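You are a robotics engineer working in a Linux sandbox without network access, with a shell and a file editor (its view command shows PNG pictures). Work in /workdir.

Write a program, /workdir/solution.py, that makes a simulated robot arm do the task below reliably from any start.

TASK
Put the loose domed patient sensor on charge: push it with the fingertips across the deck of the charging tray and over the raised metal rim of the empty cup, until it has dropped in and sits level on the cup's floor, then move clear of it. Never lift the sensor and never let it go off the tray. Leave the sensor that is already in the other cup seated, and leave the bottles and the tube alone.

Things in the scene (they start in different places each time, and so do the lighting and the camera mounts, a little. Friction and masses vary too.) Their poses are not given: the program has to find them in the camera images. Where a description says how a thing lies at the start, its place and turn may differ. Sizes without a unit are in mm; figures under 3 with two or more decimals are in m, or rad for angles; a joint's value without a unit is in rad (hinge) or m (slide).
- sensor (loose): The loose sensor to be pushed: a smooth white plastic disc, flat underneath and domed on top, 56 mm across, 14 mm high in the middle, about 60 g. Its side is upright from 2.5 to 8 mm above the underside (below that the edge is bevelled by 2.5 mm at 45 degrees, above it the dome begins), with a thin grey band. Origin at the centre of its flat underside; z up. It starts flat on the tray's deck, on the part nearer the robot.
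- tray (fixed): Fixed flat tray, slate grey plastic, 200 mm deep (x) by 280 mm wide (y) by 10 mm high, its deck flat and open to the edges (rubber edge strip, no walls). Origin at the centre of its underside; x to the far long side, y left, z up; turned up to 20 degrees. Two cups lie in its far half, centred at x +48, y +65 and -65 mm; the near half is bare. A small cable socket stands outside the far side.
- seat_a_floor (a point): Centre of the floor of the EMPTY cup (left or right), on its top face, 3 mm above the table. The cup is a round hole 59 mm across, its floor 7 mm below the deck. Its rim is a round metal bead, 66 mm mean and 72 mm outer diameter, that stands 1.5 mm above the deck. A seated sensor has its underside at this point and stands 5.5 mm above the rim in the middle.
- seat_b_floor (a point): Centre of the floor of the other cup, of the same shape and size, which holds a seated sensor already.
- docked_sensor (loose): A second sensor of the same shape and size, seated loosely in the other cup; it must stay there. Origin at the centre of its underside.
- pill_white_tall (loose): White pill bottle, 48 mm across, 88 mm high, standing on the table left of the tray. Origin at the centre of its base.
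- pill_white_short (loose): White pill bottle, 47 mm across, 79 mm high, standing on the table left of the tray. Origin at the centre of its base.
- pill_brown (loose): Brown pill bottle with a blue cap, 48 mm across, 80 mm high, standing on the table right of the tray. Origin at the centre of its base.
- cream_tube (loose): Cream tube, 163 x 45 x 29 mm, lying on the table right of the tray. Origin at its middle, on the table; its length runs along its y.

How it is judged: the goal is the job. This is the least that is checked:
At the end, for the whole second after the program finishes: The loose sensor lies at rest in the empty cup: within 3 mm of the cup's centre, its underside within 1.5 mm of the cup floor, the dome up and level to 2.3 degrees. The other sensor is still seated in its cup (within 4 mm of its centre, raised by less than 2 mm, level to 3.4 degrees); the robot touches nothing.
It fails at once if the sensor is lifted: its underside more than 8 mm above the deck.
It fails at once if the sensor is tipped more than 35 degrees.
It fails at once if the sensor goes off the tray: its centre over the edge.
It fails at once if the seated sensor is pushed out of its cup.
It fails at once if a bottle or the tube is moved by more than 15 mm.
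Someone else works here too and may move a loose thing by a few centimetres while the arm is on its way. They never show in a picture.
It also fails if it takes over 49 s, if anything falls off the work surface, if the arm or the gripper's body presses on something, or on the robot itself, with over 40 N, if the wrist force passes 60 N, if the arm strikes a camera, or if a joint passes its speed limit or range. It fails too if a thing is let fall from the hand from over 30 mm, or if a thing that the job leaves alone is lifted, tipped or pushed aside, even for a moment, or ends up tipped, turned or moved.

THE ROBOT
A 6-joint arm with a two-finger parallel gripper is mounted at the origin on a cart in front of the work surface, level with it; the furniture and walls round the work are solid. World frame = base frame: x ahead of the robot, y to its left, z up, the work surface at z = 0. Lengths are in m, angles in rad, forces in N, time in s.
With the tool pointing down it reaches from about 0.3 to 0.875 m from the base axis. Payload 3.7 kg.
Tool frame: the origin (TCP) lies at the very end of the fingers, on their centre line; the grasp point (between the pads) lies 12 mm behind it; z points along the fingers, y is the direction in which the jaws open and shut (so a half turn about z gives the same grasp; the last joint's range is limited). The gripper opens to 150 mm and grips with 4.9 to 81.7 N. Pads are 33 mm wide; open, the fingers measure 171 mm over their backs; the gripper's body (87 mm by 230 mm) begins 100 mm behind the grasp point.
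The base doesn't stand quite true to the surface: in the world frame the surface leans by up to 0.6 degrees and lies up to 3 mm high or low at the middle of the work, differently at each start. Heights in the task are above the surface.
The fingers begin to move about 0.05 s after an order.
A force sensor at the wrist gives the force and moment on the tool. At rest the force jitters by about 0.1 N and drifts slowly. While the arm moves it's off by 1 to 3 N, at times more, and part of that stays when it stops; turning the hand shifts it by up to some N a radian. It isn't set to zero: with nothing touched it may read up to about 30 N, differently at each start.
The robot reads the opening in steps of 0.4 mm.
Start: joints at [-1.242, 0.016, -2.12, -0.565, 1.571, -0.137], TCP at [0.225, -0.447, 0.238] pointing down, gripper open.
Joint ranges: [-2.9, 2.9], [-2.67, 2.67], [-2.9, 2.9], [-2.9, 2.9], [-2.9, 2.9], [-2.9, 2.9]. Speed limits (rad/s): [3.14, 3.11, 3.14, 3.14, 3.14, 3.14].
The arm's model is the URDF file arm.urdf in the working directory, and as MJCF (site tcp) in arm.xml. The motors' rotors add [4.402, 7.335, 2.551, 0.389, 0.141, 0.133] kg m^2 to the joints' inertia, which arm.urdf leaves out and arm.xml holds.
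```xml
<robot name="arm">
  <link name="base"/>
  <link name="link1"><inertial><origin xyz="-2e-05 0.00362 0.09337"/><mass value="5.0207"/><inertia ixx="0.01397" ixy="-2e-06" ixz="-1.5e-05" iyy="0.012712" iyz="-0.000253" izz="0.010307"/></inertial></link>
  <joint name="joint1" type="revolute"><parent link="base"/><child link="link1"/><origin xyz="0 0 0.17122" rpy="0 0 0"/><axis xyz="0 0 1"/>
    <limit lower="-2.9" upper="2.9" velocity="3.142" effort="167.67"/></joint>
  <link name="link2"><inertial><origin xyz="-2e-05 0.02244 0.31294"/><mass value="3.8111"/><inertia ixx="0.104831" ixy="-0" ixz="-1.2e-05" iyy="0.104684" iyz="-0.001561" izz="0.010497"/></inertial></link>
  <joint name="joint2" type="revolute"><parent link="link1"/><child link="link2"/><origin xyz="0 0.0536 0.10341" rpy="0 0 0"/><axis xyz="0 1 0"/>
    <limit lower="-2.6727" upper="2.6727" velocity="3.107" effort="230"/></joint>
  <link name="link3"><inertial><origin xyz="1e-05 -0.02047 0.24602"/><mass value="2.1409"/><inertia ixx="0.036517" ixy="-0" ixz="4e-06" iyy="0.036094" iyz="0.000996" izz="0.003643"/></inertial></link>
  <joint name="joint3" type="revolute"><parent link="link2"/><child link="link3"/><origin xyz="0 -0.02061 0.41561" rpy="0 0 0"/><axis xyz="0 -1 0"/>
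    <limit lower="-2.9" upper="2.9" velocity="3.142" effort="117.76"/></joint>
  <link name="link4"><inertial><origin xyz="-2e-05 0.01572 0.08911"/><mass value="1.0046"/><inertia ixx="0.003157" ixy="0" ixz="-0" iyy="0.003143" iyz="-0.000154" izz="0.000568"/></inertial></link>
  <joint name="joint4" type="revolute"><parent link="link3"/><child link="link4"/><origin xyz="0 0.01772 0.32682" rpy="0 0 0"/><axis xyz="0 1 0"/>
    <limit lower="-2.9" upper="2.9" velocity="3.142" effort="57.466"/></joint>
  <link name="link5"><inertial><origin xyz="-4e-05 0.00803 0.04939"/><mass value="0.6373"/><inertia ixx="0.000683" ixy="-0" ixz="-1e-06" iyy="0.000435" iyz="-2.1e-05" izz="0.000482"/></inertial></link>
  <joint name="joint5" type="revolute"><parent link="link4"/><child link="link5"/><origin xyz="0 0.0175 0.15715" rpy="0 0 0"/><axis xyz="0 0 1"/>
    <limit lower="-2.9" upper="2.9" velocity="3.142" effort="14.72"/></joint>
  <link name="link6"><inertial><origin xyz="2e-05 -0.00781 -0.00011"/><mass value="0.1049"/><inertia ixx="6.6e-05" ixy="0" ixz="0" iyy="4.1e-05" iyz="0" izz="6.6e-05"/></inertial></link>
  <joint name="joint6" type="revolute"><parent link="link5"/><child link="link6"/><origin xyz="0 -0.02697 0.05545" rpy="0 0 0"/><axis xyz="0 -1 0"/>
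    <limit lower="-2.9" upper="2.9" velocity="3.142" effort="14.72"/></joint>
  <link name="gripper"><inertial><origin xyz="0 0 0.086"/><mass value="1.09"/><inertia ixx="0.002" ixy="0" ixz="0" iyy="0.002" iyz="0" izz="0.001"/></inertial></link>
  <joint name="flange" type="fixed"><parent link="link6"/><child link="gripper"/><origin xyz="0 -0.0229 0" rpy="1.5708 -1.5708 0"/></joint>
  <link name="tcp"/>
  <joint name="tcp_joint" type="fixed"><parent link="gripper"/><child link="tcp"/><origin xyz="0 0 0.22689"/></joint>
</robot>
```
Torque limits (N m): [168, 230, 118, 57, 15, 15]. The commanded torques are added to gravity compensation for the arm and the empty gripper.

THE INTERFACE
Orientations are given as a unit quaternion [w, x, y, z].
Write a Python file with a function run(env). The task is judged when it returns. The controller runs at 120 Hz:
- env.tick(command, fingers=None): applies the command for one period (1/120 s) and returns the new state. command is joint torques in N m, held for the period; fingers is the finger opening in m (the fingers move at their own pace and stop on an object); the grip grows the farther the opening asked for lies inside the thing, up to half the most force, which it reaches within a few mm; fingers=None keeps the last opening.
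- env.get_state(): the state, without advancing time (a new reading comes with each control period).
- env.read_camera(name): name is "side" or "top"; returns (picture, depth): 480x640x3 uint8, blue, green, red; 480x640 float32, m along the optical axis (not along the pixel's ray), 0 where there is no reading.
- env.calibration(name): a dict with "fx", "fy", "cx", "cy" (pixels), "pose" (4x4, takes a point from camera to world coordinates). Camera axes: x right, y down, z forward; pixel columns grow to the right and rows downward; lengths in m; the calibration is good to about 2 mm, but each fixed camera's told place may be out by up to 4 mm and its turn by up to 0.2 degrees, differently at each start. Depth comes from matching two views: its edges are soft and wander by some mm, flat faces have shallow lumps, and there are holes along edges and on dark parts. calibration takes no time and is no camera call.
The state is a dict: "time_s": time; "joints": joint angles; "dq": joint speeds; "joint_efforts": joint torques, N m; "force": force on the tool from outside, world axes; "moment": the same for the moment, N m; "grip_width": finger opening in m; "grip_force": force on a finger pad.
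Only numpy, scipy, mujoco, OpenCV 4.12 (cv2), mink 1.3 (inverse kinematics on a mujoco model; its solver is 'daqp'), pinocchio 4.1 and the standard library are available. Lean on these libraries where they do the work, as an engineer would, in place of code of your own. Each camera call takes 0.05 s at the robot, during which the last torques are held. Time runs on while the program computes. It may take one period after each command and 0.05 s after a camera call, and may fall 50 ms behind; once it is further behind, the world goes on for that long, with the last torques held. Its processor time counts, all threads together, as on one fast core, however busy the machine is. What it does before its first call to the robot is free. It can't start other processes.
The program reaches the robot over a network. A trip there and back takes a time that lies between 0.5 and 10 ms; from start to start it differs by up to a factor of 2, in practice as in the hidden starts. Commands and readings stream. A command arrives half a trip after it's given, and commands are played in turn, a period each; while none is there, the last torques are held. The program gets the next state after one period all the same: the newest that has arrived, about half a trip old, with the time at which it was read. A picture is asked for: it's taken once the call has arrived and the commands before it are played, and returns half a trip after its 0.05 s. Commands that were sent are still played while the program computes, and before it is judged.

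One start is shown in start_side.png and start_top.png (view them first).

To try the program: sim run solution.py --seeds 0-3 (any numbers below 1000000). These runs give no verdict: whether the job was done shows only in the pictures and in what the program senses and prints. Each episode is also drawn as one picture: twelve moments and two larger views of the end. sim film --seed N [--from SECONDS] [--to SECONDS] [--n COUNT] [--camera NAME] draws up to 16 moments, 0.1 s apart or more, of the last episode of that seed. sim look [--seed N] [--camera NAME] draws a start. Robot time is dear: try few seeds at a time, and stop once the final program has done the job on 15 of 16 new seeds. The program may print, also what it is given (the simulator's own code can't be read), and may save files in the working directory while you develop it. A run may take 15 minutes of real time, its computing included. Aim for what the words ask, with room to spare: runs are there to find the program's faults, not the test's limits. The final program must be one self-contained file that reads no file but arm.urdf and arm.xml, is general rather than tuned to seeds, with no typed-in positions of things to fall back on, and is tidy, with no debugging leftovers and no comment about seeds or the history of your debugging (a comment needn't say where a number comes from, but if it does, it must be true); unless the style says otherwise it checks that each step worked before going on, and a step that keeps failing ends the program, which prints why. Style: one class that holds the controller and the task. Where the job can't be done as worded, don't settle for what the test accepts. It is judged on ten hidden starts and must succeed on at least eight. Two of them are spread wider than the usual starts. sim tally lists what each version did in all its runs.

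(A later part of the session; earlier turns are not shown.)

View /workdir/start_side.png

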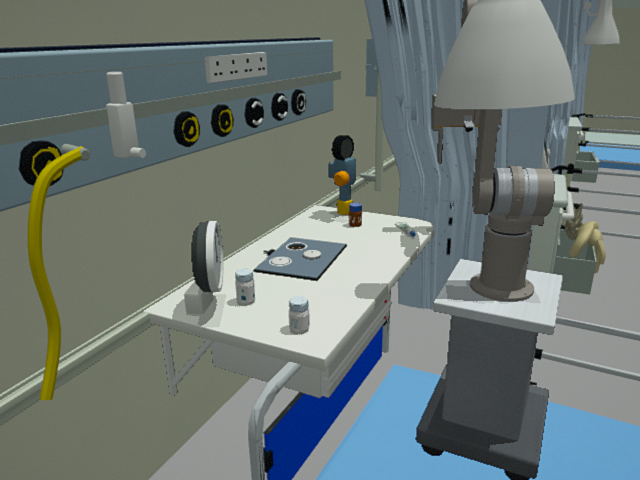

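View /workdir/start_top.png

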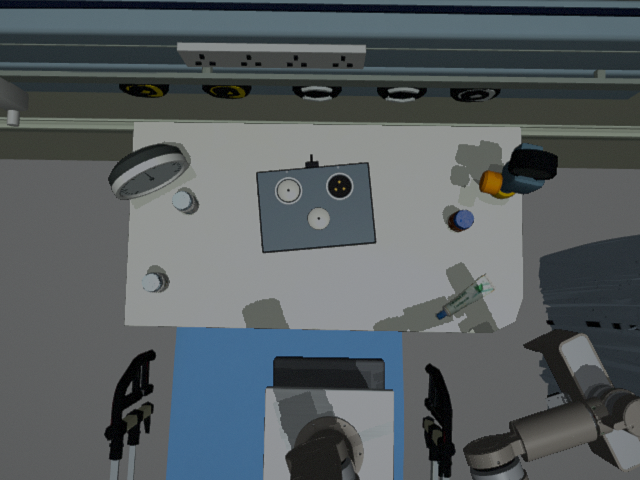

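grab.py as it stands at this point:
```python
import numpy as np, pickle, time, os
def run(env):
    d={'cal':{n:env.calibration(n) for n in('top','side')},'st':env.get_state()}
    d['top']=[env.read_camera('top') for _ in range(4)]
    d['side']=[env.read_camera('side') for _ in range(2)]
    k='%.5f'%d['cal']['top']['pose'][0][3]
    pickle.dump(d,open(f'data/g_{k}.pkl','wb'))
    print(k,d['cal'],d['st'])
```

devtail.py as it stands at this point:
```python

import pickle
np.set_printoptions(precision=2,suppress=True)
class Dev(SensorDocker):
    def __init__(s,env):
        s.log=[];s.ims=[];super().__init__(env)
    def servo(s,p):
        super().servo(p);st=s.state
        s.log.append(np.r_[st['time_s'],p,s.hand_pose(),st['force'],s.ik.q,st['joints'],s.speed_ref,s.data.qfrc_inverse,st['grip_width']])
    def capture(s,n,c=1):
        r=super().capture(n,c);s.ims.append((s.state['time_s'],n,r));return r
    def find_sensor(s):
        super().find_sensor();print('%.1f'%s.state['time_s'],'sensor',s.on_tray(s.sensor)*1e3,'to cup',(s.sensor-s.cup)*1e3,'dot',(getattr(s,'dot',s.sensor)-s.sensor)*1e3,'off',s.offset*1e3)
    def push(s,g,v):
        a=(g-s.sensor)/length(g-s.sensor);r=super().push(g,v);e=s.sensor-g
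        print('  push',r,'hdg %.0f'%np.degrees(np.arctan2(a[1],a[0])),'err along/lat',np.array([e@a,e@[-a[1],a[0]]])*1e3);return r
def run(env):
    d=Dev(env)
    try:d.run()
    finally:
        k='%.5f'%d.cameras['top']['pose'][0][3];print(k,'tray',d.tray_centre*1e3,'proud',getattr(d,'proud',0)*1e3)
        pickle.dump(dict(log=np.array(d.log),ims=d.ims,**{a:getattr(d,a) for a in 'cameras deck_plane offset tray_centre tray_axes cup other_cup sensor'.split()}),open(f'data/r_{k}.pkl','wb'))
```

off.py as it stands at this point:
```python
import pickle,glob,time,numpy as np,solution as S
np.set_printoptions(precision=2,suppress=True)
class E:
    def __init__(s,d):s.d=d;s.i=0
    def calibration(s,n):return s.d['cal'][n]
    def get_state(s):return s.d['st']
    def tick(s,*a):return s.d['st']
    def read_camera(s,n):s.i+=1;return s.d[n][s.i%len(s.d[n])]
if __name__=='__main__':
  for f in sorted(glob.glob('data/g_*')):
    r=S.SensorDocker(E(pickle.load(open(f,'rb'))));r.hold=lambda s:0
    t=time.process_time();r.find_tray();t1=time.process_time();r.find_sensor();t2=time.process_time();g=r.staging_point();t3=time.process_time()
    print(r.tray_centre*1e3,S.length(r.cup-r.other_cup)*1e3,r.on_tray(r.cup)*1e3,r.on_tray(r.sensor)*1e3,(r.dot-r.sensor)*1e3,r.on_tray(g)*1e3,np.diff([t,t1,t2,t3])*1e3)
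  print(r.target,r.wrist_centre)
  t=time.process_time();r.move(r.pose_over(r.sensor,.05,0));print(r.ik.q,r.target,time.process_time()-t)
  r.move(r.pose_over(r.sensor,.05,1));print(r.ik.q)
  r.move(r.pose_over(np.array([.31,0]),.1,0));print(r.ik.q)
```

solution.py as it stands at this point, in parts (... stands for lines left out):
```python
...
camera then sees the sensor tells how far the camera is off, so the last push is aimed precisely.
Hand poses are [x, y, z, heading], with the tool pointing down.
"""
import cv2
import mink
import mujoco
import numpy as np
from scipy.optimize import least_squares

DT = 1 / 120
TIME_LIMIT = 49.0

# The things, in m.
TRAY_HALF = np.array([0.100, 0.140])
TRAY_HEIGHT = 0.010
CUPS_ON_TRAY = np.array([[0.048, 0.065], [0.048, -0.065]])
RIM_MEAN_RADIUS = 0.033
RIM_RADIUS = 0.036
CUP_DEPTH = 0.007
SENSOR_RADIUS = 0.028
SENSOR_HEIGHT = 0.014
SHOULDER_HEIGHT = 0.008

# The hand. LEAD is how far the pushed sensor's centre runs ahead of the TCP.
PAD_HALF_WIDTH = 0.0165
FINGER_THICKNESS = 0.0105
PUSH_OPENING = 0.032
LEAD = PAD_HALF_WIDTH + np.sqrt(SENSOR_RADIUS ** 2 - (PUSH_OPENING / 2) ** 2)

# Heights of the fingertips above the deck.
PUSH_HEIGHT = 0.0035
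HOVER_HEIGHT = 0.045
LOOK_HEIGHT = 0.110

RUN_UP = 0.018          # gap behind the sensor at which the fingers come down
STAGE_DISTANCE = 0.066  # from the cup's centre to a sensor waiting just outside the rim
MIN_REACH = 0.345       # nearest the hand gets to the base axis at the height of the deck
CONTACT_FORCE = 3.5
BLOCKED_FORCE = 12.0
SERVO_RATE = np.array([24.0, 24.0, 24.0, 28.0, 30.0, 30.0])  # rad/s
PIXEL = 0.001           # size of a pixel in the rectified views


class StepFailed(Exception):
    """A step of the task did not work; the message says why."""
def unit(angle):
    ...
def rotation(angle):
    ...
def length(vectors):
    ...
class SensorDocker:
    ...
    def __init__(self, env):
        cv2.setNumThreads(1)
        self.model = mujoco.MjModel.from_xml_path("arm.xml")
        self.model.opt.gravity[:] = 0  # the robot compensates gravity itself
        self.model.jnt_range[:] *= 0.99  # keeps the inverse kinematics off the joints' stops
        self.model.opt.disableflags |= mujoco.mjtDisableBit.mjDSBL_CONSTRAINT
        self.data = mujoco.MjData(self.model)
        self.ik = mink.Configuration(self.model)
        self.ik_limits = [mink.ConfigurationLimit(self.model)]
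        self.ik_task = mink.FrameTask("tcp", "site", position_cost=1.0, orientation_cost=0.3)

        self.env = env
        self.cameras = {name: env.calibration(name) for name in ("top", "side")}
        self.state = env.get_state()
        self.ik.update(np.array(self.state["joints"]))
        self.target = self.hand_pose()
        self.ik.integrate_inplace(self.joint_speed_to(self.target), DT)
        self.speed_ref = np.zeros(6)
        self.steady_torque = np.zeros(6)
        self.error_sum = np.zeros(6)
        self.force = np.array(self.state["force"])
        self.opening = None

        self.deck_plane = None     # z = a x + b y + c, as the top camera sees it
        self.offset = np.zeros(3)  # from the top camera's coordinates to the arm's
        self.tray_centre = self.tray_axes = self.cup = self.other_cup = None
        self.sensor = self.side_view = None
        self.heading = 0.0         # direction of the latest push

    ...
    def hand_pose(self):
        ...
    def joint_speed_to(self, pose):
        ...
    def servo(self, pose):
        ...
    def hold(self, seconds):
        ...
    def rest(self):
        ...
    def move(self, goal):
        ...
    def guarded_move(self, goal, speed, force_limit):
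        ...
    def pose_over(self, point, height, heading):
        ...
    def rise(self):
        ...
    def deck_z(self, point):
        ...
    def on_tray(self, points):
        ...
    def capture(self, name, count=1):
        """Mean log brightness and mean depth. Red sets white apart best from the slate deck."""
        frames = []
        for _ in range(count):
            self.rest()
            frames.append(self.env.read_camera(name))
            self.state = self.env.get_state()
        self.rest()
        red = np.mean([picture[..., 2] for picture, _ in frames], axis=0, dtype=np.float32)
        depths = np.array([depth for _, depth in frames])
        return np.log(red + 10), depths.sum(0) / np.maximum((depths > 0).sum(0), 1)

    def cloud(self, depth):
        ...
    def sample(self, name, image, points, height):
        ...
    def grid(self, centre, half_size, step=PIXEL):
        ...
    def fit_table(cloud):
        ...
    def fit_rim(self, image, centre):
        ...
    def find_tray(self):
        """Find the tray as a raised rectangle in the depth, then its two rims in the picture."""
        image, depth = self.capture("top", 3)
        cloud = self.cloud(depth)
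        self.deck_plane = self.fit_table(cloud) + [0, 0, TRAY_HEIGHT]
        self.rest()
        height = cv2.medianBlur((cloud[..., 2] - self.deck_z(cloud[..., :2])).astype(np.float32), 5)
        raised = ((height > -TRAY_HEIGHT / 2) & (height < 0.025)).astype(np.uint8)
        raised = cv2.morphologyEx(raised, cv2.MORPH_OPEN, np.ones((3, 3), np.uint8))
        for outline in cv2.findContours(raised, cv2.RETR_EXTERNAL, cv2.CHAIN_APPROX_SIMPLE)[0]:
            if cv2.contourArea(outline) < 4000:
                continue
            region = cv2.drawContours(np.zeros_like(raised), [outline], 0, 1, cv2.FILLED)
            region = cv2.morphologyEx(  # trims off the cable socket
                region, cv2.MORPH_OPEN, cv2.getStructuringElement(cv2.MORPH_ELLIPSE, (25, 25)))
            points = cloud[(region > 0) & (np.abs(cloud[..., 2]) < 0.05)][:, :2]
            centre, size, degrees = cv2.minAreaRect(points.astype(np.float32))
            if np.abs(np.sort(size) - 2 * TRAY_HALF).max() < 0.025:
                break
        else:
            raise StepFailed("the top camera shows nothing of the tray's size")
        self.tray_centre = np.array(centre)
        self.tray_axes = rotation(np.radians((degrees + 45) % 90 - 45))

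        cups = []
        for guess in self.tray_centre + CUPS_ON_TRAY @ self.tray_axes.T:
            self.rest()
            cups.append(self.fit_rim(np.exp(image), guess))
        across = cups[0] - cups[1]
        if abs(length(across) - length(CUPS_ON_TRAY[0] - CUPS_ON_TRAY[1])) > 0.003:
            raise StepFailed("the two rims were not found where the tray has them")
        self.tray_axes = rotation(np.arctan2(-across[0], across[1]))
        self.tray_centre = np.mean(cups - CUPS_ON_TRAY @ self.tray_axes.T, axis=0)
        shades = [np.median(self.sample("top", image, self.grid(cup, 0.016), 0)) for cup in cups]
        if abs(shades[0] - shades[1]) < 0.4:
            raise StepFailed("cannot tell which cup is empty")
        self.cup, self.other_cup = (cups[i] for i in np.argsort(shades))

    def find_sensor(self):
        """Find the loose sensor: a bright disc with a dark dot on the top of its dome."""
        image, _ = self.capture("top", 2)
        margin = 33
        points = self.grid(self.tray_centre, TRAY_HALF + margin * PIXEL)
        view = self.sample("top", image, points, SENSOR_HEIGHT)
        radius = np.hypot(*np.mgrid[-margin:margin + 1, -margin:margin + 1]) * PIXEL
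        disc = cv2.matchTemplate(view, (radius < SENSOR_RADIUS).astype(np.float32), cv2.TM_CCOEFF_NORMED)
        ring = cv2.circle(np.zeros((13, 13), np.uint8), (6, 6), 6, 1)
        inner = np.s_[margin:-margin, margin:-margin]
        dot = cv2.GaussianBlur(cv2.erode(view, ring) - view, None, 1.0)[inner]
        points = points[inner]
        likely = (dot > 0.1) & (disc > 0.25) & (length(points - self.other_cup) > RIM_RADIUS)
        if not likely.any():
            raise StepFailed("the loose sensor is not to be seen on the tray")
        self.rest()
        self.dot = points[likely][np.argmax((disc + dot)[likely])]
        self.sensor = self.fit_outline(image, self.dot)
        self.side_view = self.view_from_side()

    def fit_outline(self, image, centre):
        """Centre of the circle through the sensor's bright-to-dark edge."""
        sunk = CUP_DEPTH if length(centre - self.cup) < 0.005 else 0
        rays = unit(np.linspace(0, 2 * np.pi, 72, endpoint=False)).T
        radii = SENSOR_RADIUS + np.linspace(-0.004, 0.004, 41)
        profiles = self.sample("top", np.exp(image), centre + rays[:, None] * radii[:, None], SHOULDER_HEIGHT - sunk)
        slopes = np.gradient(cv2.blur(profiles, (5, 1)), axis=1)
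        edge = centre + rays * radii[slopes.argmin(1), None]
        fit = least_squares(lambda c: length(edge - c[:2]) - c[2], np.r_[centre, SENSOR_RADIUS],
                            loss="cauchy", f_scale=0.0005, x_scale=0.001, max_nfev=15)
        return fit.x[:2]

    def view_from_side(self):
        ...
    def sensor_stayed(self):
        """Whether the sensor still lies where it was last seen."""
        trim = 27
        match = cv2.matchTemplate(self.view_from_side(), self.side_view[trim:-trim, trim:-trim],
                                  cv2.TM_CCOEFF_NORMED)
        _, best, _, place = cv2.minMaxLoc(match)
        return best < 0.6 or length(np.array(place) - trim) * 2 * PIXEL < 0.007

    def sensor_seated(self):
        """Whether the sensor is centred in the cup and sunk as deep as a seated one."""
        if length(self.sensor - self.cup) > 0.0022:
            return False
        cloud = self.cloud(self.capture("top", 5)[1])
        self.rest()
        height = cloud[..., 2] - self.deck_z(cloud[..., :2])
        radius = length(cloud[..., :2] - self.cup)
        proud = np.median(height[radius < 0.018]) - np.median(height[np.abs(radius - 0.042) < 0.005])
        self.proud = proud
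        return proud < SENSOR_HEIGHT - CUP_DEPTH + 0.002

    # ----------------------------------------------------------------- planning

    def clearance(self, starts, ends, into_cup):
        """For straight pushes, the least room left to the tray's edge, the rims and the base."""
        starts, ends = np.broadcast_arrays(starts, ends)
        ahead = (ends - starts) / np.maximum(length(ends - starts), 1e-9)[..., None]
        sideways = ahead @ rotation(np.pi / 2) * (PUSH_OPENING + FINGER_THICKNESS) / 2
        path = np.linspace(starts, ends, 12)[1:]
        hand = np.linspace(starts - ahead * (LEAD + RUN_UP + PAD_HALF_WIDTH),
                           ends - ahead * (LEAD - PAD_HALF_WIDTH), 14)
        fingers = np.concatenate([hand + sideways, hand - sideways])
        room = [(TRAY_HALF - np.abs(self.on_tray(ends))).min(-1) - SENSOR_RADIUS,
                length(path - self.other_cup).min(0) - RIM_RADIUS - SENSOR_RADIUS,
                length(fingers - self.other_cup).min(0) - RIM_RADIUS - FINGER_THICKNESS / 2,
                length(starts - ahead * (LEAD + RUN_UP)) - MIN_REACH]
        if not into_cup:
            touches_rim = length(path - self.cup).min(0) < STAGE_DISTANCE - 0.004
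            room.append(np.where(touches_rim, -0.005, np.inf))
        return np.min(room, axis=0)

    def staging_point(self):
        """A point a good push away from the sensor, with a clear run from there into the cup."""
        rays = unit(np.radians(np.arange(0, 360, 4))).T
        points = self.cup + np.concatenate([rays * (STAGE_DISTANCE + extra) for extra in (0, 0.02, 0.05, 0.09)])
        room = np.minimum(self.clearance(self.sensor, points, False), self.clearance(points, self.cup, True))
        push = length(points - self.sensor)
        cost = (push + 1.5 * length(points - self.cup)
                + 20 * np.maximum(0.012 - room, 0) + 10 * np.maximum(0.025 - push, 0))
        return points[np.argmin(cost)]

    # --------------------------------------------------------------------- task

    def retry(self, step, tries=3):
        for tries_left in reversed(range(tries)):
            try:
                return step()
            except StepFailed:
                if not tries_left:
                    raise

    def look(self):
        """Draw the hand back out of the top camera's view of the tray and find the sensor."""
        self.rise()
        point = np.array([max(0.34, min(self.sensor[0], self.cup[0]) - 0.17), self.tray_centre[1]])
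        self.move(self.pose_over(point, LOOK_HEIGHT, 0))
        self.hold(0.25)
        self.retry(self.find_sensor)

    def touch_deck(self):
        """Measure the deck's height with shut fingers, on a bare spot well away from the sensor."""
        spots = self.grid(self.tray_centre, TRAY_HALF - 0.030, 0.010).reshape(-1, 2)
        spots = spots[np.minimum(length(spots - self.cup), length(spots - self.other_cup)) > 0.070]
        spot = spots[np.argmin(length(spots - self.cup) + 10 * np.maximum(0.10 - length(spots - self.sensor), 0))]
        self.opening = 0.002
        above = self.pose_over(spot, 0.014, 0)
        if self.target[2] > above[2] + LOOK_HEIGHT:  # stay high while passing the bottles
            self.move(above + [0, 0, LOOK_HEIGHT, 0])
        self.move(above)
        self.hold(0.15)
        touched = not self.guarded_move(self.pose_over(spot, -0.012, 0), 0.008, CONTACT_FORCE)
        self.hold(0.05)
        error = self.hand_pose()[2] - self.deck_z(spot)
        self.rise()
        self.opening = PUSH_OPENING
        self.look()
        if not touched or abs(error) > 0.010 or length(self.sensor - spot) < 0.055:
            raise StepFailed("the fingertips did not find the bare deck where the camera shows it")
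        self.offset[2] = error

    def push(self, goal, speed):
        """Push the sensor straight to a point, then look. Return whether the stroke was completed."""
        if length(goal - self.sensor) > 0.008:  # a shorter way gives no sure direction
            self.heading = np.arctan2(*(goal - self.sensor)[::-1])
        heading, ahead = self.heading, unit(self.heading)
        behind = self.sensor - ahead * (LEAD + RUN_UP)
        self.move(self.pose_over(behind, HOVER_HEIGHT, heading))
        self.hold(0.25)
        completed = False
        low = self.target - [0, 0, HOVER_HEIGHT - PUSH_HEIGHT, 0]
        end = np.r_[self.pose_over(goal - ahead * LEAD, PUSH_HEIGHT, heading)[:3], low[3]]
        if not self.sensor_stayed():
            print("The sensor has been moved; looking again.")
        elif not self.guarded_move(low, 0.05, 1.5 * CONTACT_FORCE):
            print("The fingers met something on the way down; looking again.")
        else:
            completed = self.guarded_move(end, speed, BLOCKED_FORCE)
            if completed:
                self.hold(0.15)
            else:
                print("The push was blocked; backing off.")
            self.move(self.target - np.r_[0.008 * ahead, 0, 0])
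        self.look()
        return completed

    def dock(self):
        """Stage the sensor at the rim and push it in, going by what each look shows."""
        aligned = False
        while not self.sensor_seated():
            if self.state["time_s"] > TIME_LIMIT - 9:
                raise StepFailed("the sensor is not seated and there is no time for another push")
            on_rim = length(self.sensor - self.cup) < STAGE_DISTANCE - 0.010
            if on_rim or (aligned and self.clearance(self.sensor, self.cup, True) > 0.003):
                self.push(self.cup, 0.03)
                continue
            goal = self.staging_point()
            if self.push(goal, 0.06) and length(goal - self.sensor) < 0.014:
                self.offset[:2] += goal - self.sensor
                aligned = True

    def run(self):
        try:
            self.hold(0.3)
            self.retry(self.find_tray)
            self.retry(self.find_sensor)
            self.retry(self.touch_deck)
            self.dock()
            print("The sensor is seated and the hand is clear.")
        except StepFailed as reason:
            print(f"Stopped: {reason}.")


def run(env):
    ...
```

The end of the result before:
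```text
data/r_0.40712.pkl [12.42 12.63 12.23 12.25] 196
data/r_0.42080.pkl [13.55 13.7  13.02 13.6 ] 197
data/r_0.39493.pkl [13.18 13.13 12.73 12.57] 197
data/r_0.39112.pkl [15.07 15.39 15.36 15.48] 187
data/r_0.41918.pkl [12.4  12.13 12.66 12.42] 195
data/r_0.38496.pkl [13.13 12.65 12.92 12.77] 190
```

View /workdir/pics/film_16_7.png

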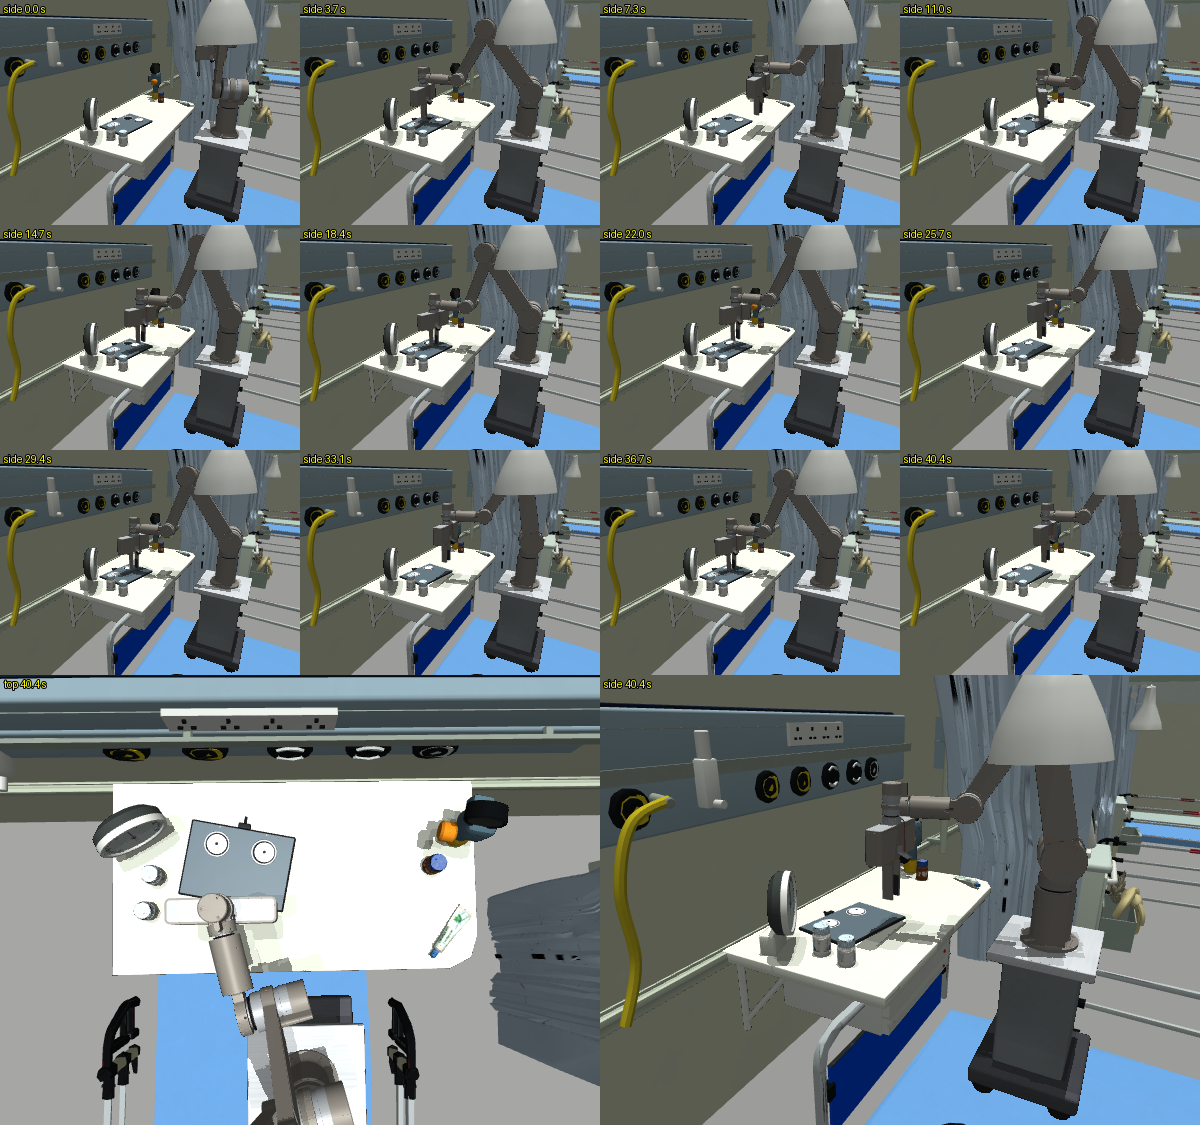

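```bash
cd /workdir; cat > sv.py <<'E'
import pickle,glob,numpy as np,solution as S,os,cv2,sys
R=[]
for f in sorted(glob.glob('data/r_*'),key=os.path.getmtime)[-int(sys.argv[1]):]:
    d=pickle.load(open(f,'rb'));row=[]
    for n in('top','side'):
        im=[x[0] for _,m,x in d['ims'] if m==n][-1];im=(np.exp(im.astype('f4'))-10).clip(0,255);c=d['cameras'][n]
        for k in('cup','other_cup'):
            p=np.linalg.inv(c['pose'])@np.r_[d[k],.012,1];u=p[:2]/p[2]*c['fx']+[c['cx'],c['cy']]
            row.append(cv2.resize(cv2.getRectSubPix(im,(33,33),tuple(np.round(u))),None,fx=7,fy=7,interpolation=cv2.INTER_CUBIC))
    R.append(cv2.putText(np.hstack(row).clip(0,255).astype('u1'),f[7:14],(0,15),0,.5,255))
if len(R)%2:R.append(R[0]*0)
cv2.imwrite('v.png',np.vstack([np.hstack(R[i:i+2]) for i in range(0,len(R),2)]))
E
python3 sv.py 6
```

View /workdir/v.png

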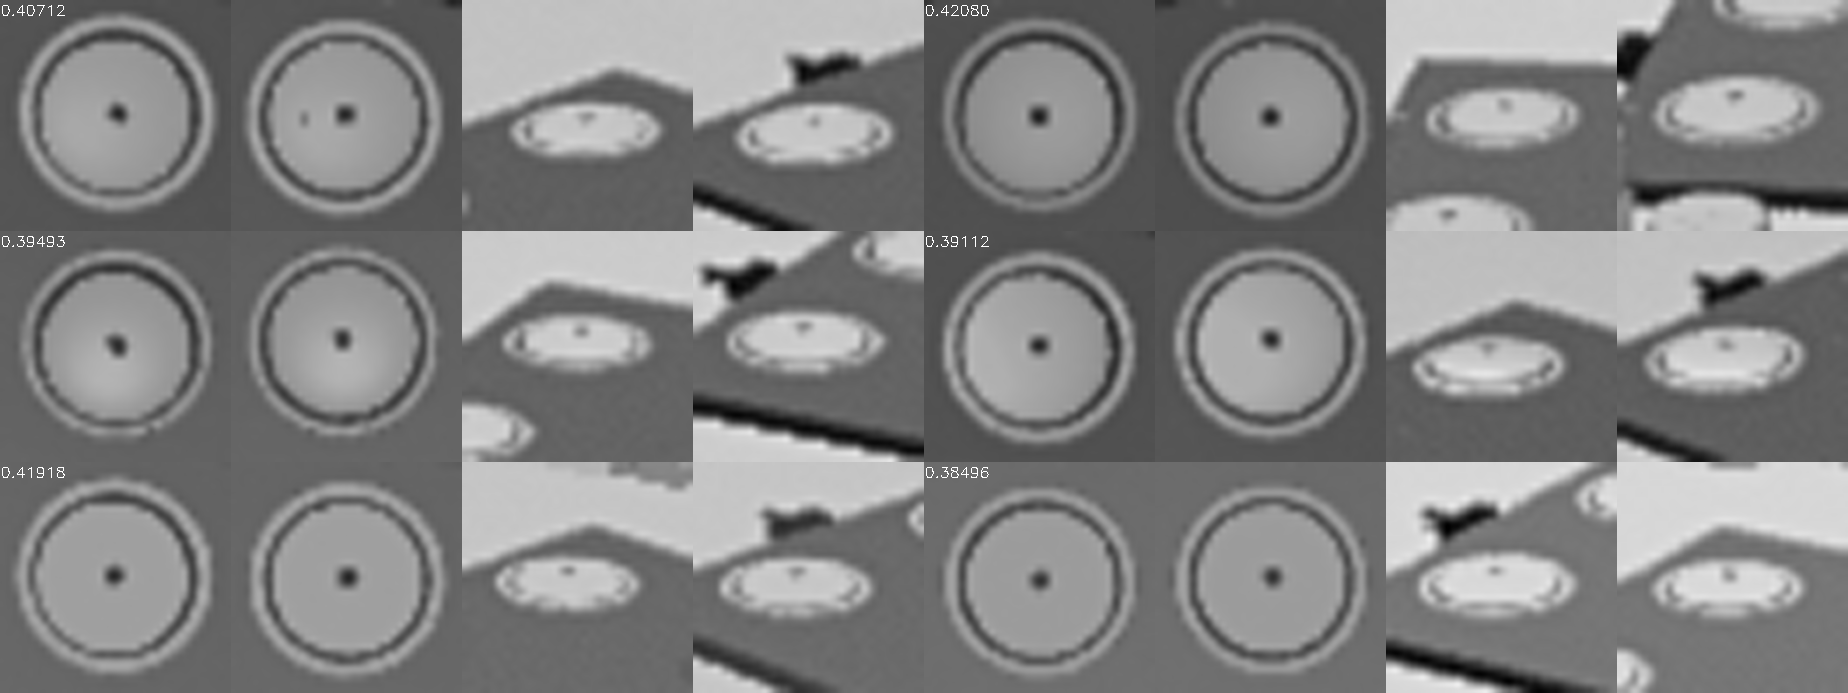

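```bash
cd /workdir; python3 - <<'E'
s=open('solution.py').read()
def rep(a,b):
    global s
    assert s.count(a)==1,a
    s=s.replace(a,b)
def block(a,b,new):
    global s
    i=s.index(a);j=s.index(b,i);s=s[:i]+new+s[j:]
rep("import least_squares\n","import least_squares\nfrom scipy.spatial import cKDTree\n")
rep("CUP_DEPTH = 0.007\n","CUP_RADIUS = 0.0295\nCUP_DEPTH = 0.007\n")
rep("PUSH_OPENING = 0.032\n","BODY_HALF = np.array([0.0435, 0.115])\nBODY_HEIGHT = 0.112\nPUSH_OPENING = 0.032\n")
rep("        self.sensor = self.side_view = None\n","        self.clutter = self.tall_clutter = None  # what the fingers and the hand's body could hit\n        self.sensor = self.side_view = None\n")
rep("(height < 0.025)","(height < SHOULDER_HEIGHT)")
rep('''np.argsort(shades))
''','''np.argsort(shades))
        self.map_clutter(cloud[::3, ::3, :2], height[::3, ::3])

    def map_clutter(self, points, height):
        """Note what stands round the tray."""
        beyond = (np.abs(self.on_tray(points)) - TRAY_HALF).max(-1)
        near = (beyond > 0.010) & (beyond < 0.20) & (points[..., 0] > MIN_REACH) & (height < 0.40)
        self.clutter = cKDTree(points[near & (height > 0)])
        self.tall_clutter = cKDTree(points[near & (height > BODY_HEIGHT - 0.020)])
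''')
rep('''        self.dot = points[likely][np.argmax((disc + dot)[likely])]
        self.sensor = self.fit_outline(image, self.dot)
''','''        self.sensor = self.fit_outline(image, points[likely][np.argmax((disc + dot)[likely])])
''')
rep('''        profiles = self.sample("top", np.exp(image), centre + rays[:, None] * radii[:, None], SHOULDER_HEIGHT - sunk)
''','''        spokes = centre + rays[:, None] * radii[:, None]
        profiles = self.sample("top", np.exp(image), spokes, SHOULDER_HEIGHT - sunk)
''')
rep("return best < 0.6 or length","return best > 0.6 and length")
block("    def sensor_seated","    # ------",'''    def sensor_seated(self):
        """Whether the sensor's outline lies wholly inside the hole, where nothing can hold it up."""
        return length(self.sensor - self.cup) < CUP_RADIUS - SENSOR_RADIUS

''')
block("    def clearance","        if not into_cup",'''    def clutter_room(self, hand, ahead):
        """Room between the hand, down at the deck, and the things round the tray."""
        sideways = ahead @ rotation(np.pi / 2)
        body = np.array([hand + x * BODY_HALF[0] * ahead + y * BODY_HALF[1] * sideways
                         for x in (-1, 1) for y in (-1, -0.5, 0, 0.5, 1)])
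        return np.minimum(self.clutter.query(hand, distance_upper_bound=0.1)[0] - 0.040,
                          self.tall_clutter.query(body, distance_upper_bound=0.1)[0].min(0) - 0.030)

    def clearance(self, starts, ends, into_cup):
        """For straight pushes, the least room left to the tray's edge, rims, clutter and base."""
        starts, ends = np.broadcast_arrays(starts, ends)
        ahead = (ends - starts) / np.maximum(length(ends - starts), 1e-9)[..., None]
        first, last = starts - ahead * (LEAD + RUN_UP), ends - ahead * LEAD
        path = np.linspace(starts, ends, 12)[1:]
        sweep = np.linspace(first - ahead * PAD_HALF_WIDTH, last + ahead * PAD_HALF_WIDTH, 14)
        sideways = ahead @ rotation(np.pi / 2) * (PUSH_OPENING + FINGER_THICKNESS) / 2
        fingers = np.concatenate([sweep + sideways, sweep - sideways])
        room = [(TRAY_HALF - np.abs(self.on_tray(ends))).min(-1) - SENSOR_RADIUS,
                length(path - self.other_cup).min(0) - RIM_RADIUS - SENSOR_RADIUS,
                length(fingers - self.other_cup).min(0) - RIM_RADIUS - FINGER_THICKNESS / 2,
                self.clutter_room(first, ahead), self.clutter_room(last, ahead),
                length(first) - MIN_REACH]
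''')
block("    def staging_point","    # ------",'''    def staging_point(self):
        """A point a good push away from the sensor, with a clear run from there into the cup."""
        rays = unit(np.radians(np.arange(0, 360, 4))).T
        rings = STAGE_DISTANCE + np.array([0, 0.02, 0.05, 0.09])
        points = self.cup + np.concatenate([rays * ring for ring in rings])
        room = np.minimum(self.clearance(self.sensor, points, False),
                          self.clearance(points, self.cup, True))
        push = length(points - self.sensor)
        cost = (push + 1.5 * length(points - self.cup)
                + 20 * np.maximum(0.012 - room, 0) + 30 * np.maximum(0.028 - push, 0))
        best = np.argmin(cost)
        if room[best] < -0.012:
            raise StepFailed("there is no room to push the sensor towards the cup")
        return points[best]

    def touch_spot(self):
        """A bare spot on the deck near the cup, well away from the sensor and the clutter."""
        spots = self.grid(self.tray_centre, TRAY_HALF - 0.030, 0.010).reshape(-1, 2)
        spots = spots[np.minimum(length(spots - self.cup), length(spots - self.other_cup)) > 0.070]
        cost = (length(spots - self.cup) + 10 * np.maximum(0.10 - length(spots - self.sensor), 0)
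                + 10 * np.maximum(0.04 - self.clutter_room(spots, unit(0)), 0))
        return spots[np.argmin(cost)]

''')
block('        """Measure the deck','        self.opening = 0.002','''        """Measure the deck's height by touching it with the fingers together."""
        spot = self.touch_spot()
''')
block("    def push(","    def run(self)",'''    def push(self, goal, speed):
        """Push the sensor straight to a point, then draw back and look at the result."""
        seen = self.sensor
        if self.state["time_s"] + (length(goal - seen) + RUN_UP) / speed + 7 > TIME_LIMIT:
            raise StepFailed("the sensor is not seated and there is no time for another push")
        if length(goal - seen) > 0.008:  # a shorter way gives no sure direction
            self.heading = np.arctan2(*(goal - seen)[::-1])
        ahead = unit(self.heading)
        low = self.pose_over(seen - ahead * (LEAD + RUN_UP), PUSH_HEIGHT, self.heading)
        end = np.r_[self.pose_over(goal - ahead * LEAD, PUSH_HEIGHT, self.heading)[:3], low[3]]
        self.move(low + [0, 0, HOVER_HEIGHT - PUSH_HEIGHT, 0])
        self.hold(0.25)
        if self.side_view_trusted and not self.sensor_stayed():
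            self.look()
            self.side_view_trusted = length(self.sensor - seen) > 0.003
            raise StepFailed("the side camera did not show the sensor in its place")

        trouble = None
        if not self.guarded_move(low, 0.04, LANDING_FORCE):
            trouble = "the fingers met something on the way down"
        else:
            if self.guarded_move(end, speed, BLOCKED_FORCE):
                self.hold(0.15)
            else:
                trouble = "the push was blocked"
            self.move(self.target - np.r_[0.008 * ahead, 0, 0])
        self.look()
        if trouble or length(goal - self.sensor) > 0.015:
            raise StepFailed(trouble or "the sensor did not go where it was pushed")

    def advance(self):
        """Make the next push: up to the rim, which also aligns camera and arm, or into the cup."""
        on_rim = length(self.sensor - self.cup) < STAGE_DISTANCE - 0.010
        if on_rim or (self.aligned and self.clearance(self.sensor, self.cup, True) > 0):
            self.push(self.cup, 0.03)
            self.offset[:2] += 0.5 * (self.cup - self.sensor)  # aims a repeat a little further
        else:
            goal = self.staging_point()
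            self.push(goal, 0.05)
            self.offset[:2] += goal - self.sensor
            self.aligned = True

''')
rep("            self.dock()\n","            while not self.sensor_seated():\n                self.retry(self.advance)\n")
rep('''            except StepFailed:
                if not tries_left:
                    raise
''','''            except StepFailed as reason:
                if not tries_left:
                    raise
                print(f"Trying again: {reason}.")
''')
rep("BLOCKED_FORCE = 12.0","LANDING_FORCE = 5.0\nBLOCKED_FORCE = 12.0")
rep("        self.heading = 0.0 ","        self.side_view_trusted = True  # until it raises a false alarm\n        self.heading = 0.0 ")
rep("        self.tray_centre = self.tray_axes = self.cup","        self.aligned = False       # whether a push has measured the offset's x and y\n        self.tray_centre = self.tray_axes = self.cup")
open('solution.py','w').write(s)
t=open('devtail.py').read()
t=t.replace("n,r));return r","n,(r[0].astype('f2'),)));return r").replace(",'dot',(getattr(s,'dot',s.sensor)-s.sensor)*1e3","").replace(",'proud',getattr(d,'proud',0)*1e3",",'clutter',d.clutter.n,d.tall_clutter.n")
open('devtail.py','w').write(t)
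E
sed -i 's/(r.dot-r.sensor)\*1e3/r.on_tray(r.touch_spot())*1e3,r.clutter.n,r.tall_clutter.n/; s/,r.wrist_centre//' off.py; OMP_NUM_THREADS=1 python3 off.py
cat > st.py <<'E'
import pickle,glob,numpy as np,solution as S,cv2
for f in sorted(glob.glob('data/r_*')):
    d=pickle.load(open(f,'rb'));r=S.SensorDocker.__new__(S.SensorDocker);r.__dict__.update(d);r.rest=lambda:0
    T=[x for _,n,x in d['ims'] if n=='top'];D=[x for _,n,x in d['ims'] if n=='side']
    cur={'top':T[2],'side':D[1]};r.capture=lambda n,c=1:cur[n];r.find_sensor();o=[]
    for i in(2,3,4):
        cur['side']=D[i];m=cv2.matchTemplate(r.view_from_side(),r.side_view[27:-27,27:-27],cv2.TM_CCOEFF_NORMED);o.append((bool(r.sensor_stayed()),round(float(m.max()),2),cv2.minMaxLoc(m)[3]))
    print(o)
E
python3 st.py
cat solution.py devtail.py > dev.py; cat >> dev.py <<'E'
_r=Dev.run
def r(s):
    a=s.cameras['top']['pose'][0][3]*1e5;s.offset[:2]=unit(a)*0.006;print('injected',s.offset*1e3)
    _r(s);s.opening=0.002
    for c in (s.cup,):
        s.move(s.pose_over(c,.03,0));s.move(s.pose_over(c,.014,0));s.hold(.3);s.guarded_move(s.pose_over(c,.003,0),.004,1.5);print('dome height',(s.hand_pose()[2]-s.pose_over(c,0,0)[2])*1e3);s.rise()
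    s.look()
Dev.run=r
E
sim run dev.py --seeds 8-11
```

```text
[527.62 -42.44] 129.6445910942682 [48.   64.82] [-48.91 -78.16] [20.  0.] 870 590 [-4.06 -3.63] [35.31 19.95  6.9 ]
[600.85  32.21] 129.8611277480679 [ 48.   -64.93] [-37.27  21.68] [-20. -90.] 1013 587 [ -8.19 -30.32] [34.43 15.73  7.89]
[600.17 -22.61] 129.453128583283 [ 48.   -64.73] [-42.38 -60.  ] [-20.  40.] 996 592 [-17.25 -74.63] [32.31 15.43  6.75]
[545.57 -32.14] 130.06622351709922 [ 48.   -65.03] [-59.01 -33.36] [-30.  70.] 921 643 [-24.58 -18.9 ] [28.31 15.06  8.19]
[559.54 -75.  ] 129.61543118008754 [ 48.   -64.81] [-25.98 -48.32] [-30.  60.] 1102 728 [-17.19 -75.12] [27.65 16.28  7.47]
[571.28  58.52] 129.8654014739877 [ 48.   -64.93] [-55.83  15.79] [-20. -90.] 1087 639 [-14.77 -44.53] [29.18 15.46  7.57]
[ 0.22 -0.45  0.24 -1.11]
[-0.02  0.47 -2.33 -1.23  1.57 -0.02] [0.51 0.06 0.06 0.  ] 0.025615789000000055
[-0.02  0.47 -2.33 -1.23  1.57 -1.02]
[-0.22 -0.1  -2.83 -1.16  1.57 -0.22]
[(True, 0.9, (29, 26)), (False, 0.48, (31, 10)), (False, 0.57, (43, 10))]
[(True, 0.81, (28, 25)), (False, 0.79, (8, 47)), (False, 0.74, (10, 45))]
[(True, 0.73, (26, 29)), (False, 0.9, (23, 38)), (False, 0.71, (24, 42))]
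[(True, 0.7, (27, 28)), (False, 0.8, (21, 49)), (False, 0.63, (50, 8))]
[(True, 0.99, (27, 27)), (False, 0.86, (35, 33)), (False, 0.89, (36, 33))]
[(True, 1.0, (27, 27)), (False, 0.91, (10, 52)), (False, 0.91, (10, 52))]
seed 8: ran (29.57 s)
  peaks (forces smoothed over 0.04 s; joint_speed as a share of its limit): {'wrist_N': 7.88, 'joint_speed': 0.52}
  printed:
    injected [-5.1   3.17  0.  ]
    1.3 sensor [-45.49  49.6 ] to cup [-88.57 -33.56] off [-5.1   3.17  0.  ]
    8.3 sensor [-45.49  49.6 ] to cup [-88.57 -33.55] off [-5.1   3.17  0.  ]
    14.2 sensor [-24.7   62.64] to cup [-70.8  -16.63] off [-5.1   3.17 -3.29]
      push None hdg 31 err along/lat [-5.46  5.17]
    22.5 sensor [47.38 65.11] to cup [-0.67  0.2 ] off [ 2.26  1.6  -3.29]
      push None hdg 13 err along/lat [-0.61  0.35]
    The sensor is seated and the hand is clear.
    dome height 6.461054914964626
    28.3 sensor [47.26 65.08] to cup [-0.78  0.15] off [ 2.6   1.5  -3.29]
    0.38858 tray [541.75 116.64] clutter 1155 746
seed 9: ran (30.54 s)
  peaks (forces smoothed over 0.04 s; joint_speed as a share of its limit): {'wrist_N': 7.65, 'joint_speed': 0.64}
  printed:
    injected [-3.88 -4.58  0.  ]
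    1.3 sensor [-47.59  -2.28] to cup [-81.   -84.11] off [-3.88 -4.58  0.  ]
    8.4 sensor [-47.6   -2.22] to cup [-81.02 -84.05] off [-3.88 -4.58  0.  ]
    15.0 sensor [7.67 8.64] to cup [-28.85 -62.81] off [-3.88 -4.58 -4.39]
      push None hdg 25 err along/lat [-1.42 -3.19]
    23.6 sensor [47.79 64.15] to cup [-0.09 -0.65] off [-3.96 -1.08 -4.39]
      push None hdg 65 err along/lat [-0.63 -0.19]
    The sensor is seated and the hand is clear.
    dome height 6.574223225273984
    29.2 sensor [47.78 64.16] to cup [-0.09 -0.64] off [-3.92 -0.76 -4.39]
    0.39067 tray [520.63  14.47] clutter 656 409
seed 10: ran (28.72 s)
  peaks (forces smoothed over 0.04 s; joint_speed as a share of its limit): {'wrist_N': 7.35, 'joint_speed': 0.46}
  printed:
    injected [ 4.44 -4.03  0.  ]
    1.3 sensor [-41.74 -54.31] to cup [-84.41  32.25] off [ 4.44 -4.03  0.  ]
    7.8 sensor [-41.7  -54.32] to cup [-84.38  32.24] off [ 4.44 -4.03  0.  ]
    13.8 sensor [-10.83 -46.11] to cup [-52.44  32.64] off [ 4.44 -4.03  0.5 ]
      push None hdg 5 err along/lat [ 3.29 -2.67]
    21.8 sensor [ 47.54 -64.73] to cup [-0.4   0.31] off [ 0.91 -1.69  0.5 ]
      push None hdg -32 err along/lat [-0.5   0.05]
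    The sensor is seated and the hand is clear.
    dome height 6.981380946764842
    27.4 sensor [ 47.53 -64.73] to cup [-0.41  0.3 ] off [ 1.11 -1.85  0.5 ]
    0.40695 tray [588.19 -83.13] clutter 1215 758
seed 11: ran (38.69 s)
  peaks (forces smoothed over 0.04 s; joint_speed as a share of its limit): {'wrist_N': 7.45, 'joint_speed': 0.72}
  printed:
    injected [-5.67 -1.97  0.  ]
    1.3 sensor [-51.35 -60.3 ] to cup [-134.6   -86.44] off [-5.67 -1.97  0.  ]
    7.7 sensor [-51.33 -60.28] to cup [-134.57  -86.43] off [-5.67 -1.97  0.  ]
    16.6 sensor [-19.59  89.9 ] to cup [-55.91  45.38] off [-5.67 -1.97  2.14]
      push None hdg 56 err along/lat [-9.57  7.74]
    23.7 sensor [-16.38  55.09] to cup [-64.14  11.41] off [6.08 1.69 2.14]
      push None hdg -105 err along/lat [-2.46  0.62]
    31.7 sensor [46.89 64.09] to cup [-1.37 -0.58] off [ 4.87 -0.53  2.14]
      push None hdg -10 err along/lat [-1.25 -0.81]
    The sensor is seated and the hand is clear.
    dome height 6.780037748902002
    37.4 sensor [46.99 64.25] to cup [-1.22 -0.45] off [ 5.55 -0.24  2.14]
    0.38124 tray [523.03  -8.22] clutter 919 559
seed 8 drawn, picture: /workdir/pics/film_20_8.png
seed 9 drawn, picture: /workdir/pics/film_20_9.png
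seed 10 drawn, picture: /workdir/pics/film_20_10.png
seed 11 drawn, picture: /workdir/pics/film_20_11.png
4 run
```

```bash
cd /workdir; sim run grab.py --seeds 11 >/dev/null; cat > t.py <<'E'
from off import *
r=S.SensorDocker(E(pickle.load(open('data/g_0.38124.pkl','rb'))));r.hold=lambda s:0
r.find_tray();r.find_sensor();print(r.sensor,r.on_tray(r.staging_point())*1e3)
for c in(r.clutter,r.tall_clutter):
    d,i=c.query(r.sensor,6);print(d*1e3,r.on_tray(c.data[i])*1e3)
P=r.cup+S.unit(np.radians(np.arange(140,270,10))).T*.066
print(np.c_[r.on_tray(P),r.clearance(r.sensor,P,False),r.clearance(P,r.cup,True)]*1e3)
E
python3 t.py
```

```text
[ 0.45 -0.05] [-9.68 97.08]
[114.33 114.33 114.33 114.33 114.33 114.33] [[-149.36   -1.65]
 [-149.36   -1.65]
 [-149.36   -1.65]
 [-149.36   -1.65]
 [-149.36   -1.65]
 [-149.36   -1.65]]
[114.33 114.33 114.33 114.33 114.33 114.33] [[-149.36   -1.65]
 [-149.36   -1.65]
 [-149.36   -1.65]
 [-149.36   -1.65]
 [-149.36   -1.65]
 [-149.36   -1.65]]
[[-13.58  88.74   8.32 -10.6 ]
 [-16.77  77.68  -3.27 -11.85]
 [-17.99  66.24 -13.1    1.81]
 [-17.2   54.77 -20.38  14.33]
 [-14.43  43.6  -24.44  11.35]
 [ -9.77  33.08 -24.37  13.13]
 [ -3.35  23.54 -18.68   1.99]
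 [  4.63  15.25 -26.85 -13.63]
 [ 13.93   8.47 -18.68  -8.8 ]
 [ 24.26   3.42  -5.96 -15.74]
 [ 35.32   0.23  -3.26 -36.2 ]
 [ 46.76  -0.99  -8.6  -22.42]
 [ 58.24  -0.2  -11.88 -38.48]]
```

```bash
cd /workdir; python3 - <<'E'
s=open('solution.py').read()
def rep(a,b):
    global s
    assert s.count(a)==1,a
    s=s.replace(a,b)
def block(a,b,new):
    global s
    i=s.index(a);j=s.index(b,i);s=s[:i]+new+s[j:]
rep('''        height = cv2.medianBlur((cloud[..., 2] - self.deck_z(cloud[..., :2])).astype(np.float32), 5)
''','''        raw_height = (cloud[..., 2] - self.deck_z(cloud[..., :2])).astype(np.float32)
        height = cv2.medianBlur(raw_height, 5)
        sound = (depth > 0) & (np.abs(raw_height - height) < 0.010)
''')
rep("(np.abs(cloud[..., 2]) < 0.05)]","sound]")
rep("        self.map_clutter(cloud[::3, ::3, :2], height[::3, ::3])","        self.rest()\n        self.map_clutter(cloud[sound][::7, :2], height[sound][::7])")
block("    def sensor_seated","    # ------","")
block("    def touch_deck","    def push(",'''    def feel(self, point, highest, lowest, speed):
        """Lower the shut fingertips over a point, then look. Return the height of the contact."""
        self.opening = 0.002
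        above = self.pose_over(point, highest, 0)
        if self.target[2] > above[2] + LOOK_HEIGHT:  # stay high while passing the bottles
            self.move(above + [0, 0, LOOK_HEIGHT, 0])
        self.move(above)
        self.hold(0.2)
        touched = not self.guarded_move(self.pose_over(point, lowest, 0), speed, CONTACT_FORCE)
        self.hold(0.05)
        height = self.hand_pose()[2] - self.pose_over(point, 0, 0)[2]
        self.rise()
        self.opening = PUSH_OPENING
        self.look()
        if not touched:
            raise StepFailed("the fingertips felt nothing where the camera shows a surface")
        return height

    def touch_deck(self):
        """Correct the camera's height of the deck by touch."""
        spot = self.touch_spot()
        error = self.feel(spot, 0.014, -0.014, 0.008)
        if error > 0.010 or length(self.sensor - spot) < 0.055:
            raise StepFailed("the fingertips may have touched the sensor instead of the deck")
        self.offset[2] += error

    def sensor_seated(self):
        """A sensor well inside the hole has dropped in; one near its wall is checked by touch."""
        gap = CUP_RADIUS - SENSOR_RADIUS - length(self.sensor - self.cup)
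        if abs(gap) > 0.0004:
            return gap > 0
        dome = SENSOR_HEIGHT - CUP_DEPTH
        return self.feel(self.cup, dome + 0.008, dome - 0.004, 0.005) < dome + 0.0012

''')
rep("self.push(self.cup, 0.03)","self.push(self.cup, 0.03, FOLLOW_THROUGH)")
rep("def push(self, goal, speed):","def push(self, goal, speed, beyond=0.0):")
rep('''        end = np.r_[self.pose_over(goal - ahead * LEAD, PUSH_HEIGHT, self.heading)[:3], low[3]]
''','''        end = self.pose_over(goal - ahead * (LEAD - beyond), PUSH_HEIGHT, self.heading)
        end[3] = low[3]
''')
rep("MIN_REACH = ","FOLLOW_THROUGH = 0.0005  # the last push aims this far past the cup's centre\nMIN_REACH = ")
for k in("RUN_UP = 0.018 ","STAGE_DISTANCE = 0.066 ","MIN_REACH = 0.345 "):rep(k,k+" ")
open('solution.py','w').write(s)
E
sed -i 's/def push(s,g,v)/def push(s,g,*v)/; s/super().push(g,v)/super().push(g,*v)/' devtail.py
python3 t.py | head -3; OMP_NUM_THREADS=1 python3 off.py | head -6
cat solution.py devtail.py > dev.py; cat >> dev.py <<'E'
# stand-in for someone moving the sensor after the last look: shove it, then restore the stale belief
_a=Dev.advance
def a(s):
    if not hasattr(s,'done'):
        s.done=1;k=s.sensor,s.side_view
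        s.push(s.sensor+s.tray_axes@[0,-np.sign(s.on_tray(s.cup)[1])*0.025],0.06);s.sensor,s.side_view=k
    _a(s)
Dev.advance=a
_s=Dev.sensor_seated
def ss(s):
    if length(s.sensor-s.cup)<.0019:s.sensor=s.cup+[.0015,0]
    return _s(s)
Dev.sensor_seated=ss
_f=Dev.feel
def f(s,*a):
    h=_f(s,*a);print('felt',h*1e3);return h
Dev.feel=f
E
sim run dev.py --seeds 11-12
```

```text
[ 0.45 -0.05] [ 6.4  13.77]
[173.55 176.19 179.12 266.73 267.5  268.48] [[ 111.96   -1.46]
 [ 113.59    1.77]
[523.06  -8.19] 130.00188460172413 [48. 65.] [-51.28 -60.39] [-20.  90.] 987 547 [ 6.4  13.77] [45.37 16.83  5.67]
[527.62 -42.44] 129.6445910942682 [48.   64.82] [-48.91 -78.16] [20.  0.] 951 582 [ 4.48 15.2 ] [40.51 15.38  5.55]
[600.85  32.21] 129.8611277480679 [ 48.   -64.93] [-37.27  21.68] [-20. -90.] 1090 565 [-10.47 -34.32] [39.91 16.54  7.91]
[600.17 -22.61] 129.453128583283 [ 48.   -64.73] [-42.38 -60.  ] [-20.  40.] 1091 579 [-17.25 -74.63] [37.31 16.55  7.23]
[545.57 -32.14] 130.06622351709922 [ 48.   -65.03] [-59.01 -33.36] [-30.  70.] 958 624 [-15.3  -46.36] [34.48 16.8   5.64]
[559.54 -75.  ] 129.61543118008754 [ 48.   -64.81] [-25.98 -48.32] [-30.  60.] 1220 748 [-17.19 -75.12] [33.3  15.73  6.35]
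seed 11: ran (39.52 s)
  peaks (forces smoothed over 0.04 s; joint_speed as a share of its limit): {'wrist_N': 7.15, 'joint_speed': 0.69}
  printed:
    1.4 sensor [-51.32 -60.31] to cup [-134.57  -86.46] off [0. 0. 0.]
    7.8 sensor [-51.33 -60.31] to cup [-134.58  -86.46] off [0. 0. 0.]
    felt 2.156374435146187
    14.3 sensor [-55.84 -86.79] to cup [-147.43 -110.05] off [0.   0.   2.16]
      push None hdg -109 err along/lat [ 1.48 -4.51]
    16.9 sensor [-55.84 -86.77] to cup [-147.42 -110.03] off [0.   0.   2.16]
    Trying again: the side camera did not show the sensor in its place.
    24.8 sensor [ 1.17 10.12] to cup [-62.11 -36.83] off [0.   0.   2.16]
      push None hdg 39 err along/lat [-5.92  2.46]
    33.1 sensor [46.98 64.28] to cup [-1.22 -0.42] off [6.14 1.86 2.16]
      push None hdg 31 err along/lat [-1.27  0.26]
    38.2 sensor [47.02 64.27] to cup [-1.19 -0.44] off [6.75 2.07 2.16]
    felt 6.739627661712784
    The sensor is seated and the hand is clear.
    0.38124 tray [523.03  -8.22] clutter 990 546
seed 12: ran (40.08 s)
  peaks (forces smoothed over 0.04 s; joint_speed as a share of its limit): {'wrist_N': 7.09, 'joint_speed': 0.74}
  printed:
    1.4 sensor [-26.58 -35.9 ] to cup [-66.12  45.15] off [0. 0. 0.]
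    8.1 sensor [-26.57 -35.91] to cup [-66.11  45.14] off [0. 0. 0.]
    felt -0.1771020227479582
    14.9 sensor [-26.57  -9.27] to cup [-60.11  71.09] off [ 0.    0.   -0.18]
      push None hdg 77 err along/lat [ 1.63 -0.01]
    17.4 sensor [-26.56  -9.27] to cup [-60.1   71.09] off [ 0.    0.   -0.18]
    Trying again: the side camera did not show the sensor in its place.
    25.6 sensor [ -9.24 -26.98] to cup [-47.21  49.94] off [ 0.    0.   -0.18]
      push None hdg -63 err along/lat [-3.54  2.07]
    33.7 sensor [ 47.73 -65.11] to cup [-0.29 -0.05] off [-0.27 -4.09 -0.18]
      push None hdg -47 err along/lat [-0.17 -0.24]
    38.8 sensor [ 47.74 -65.14] to cup [-0.29 -0.08] off [-0.12 -4.07 -0.18]
    felt 6.703471254650534
    The sensor is seated and the hand is clear.
    0.38088 tray [491.57 177.15] clutter 845 516
seed 11 drawn, picture: /workdir/pics/film_23_11.png
seed 12 drawn, picture: /workdir/pics/film_23_12.png
2 run
```

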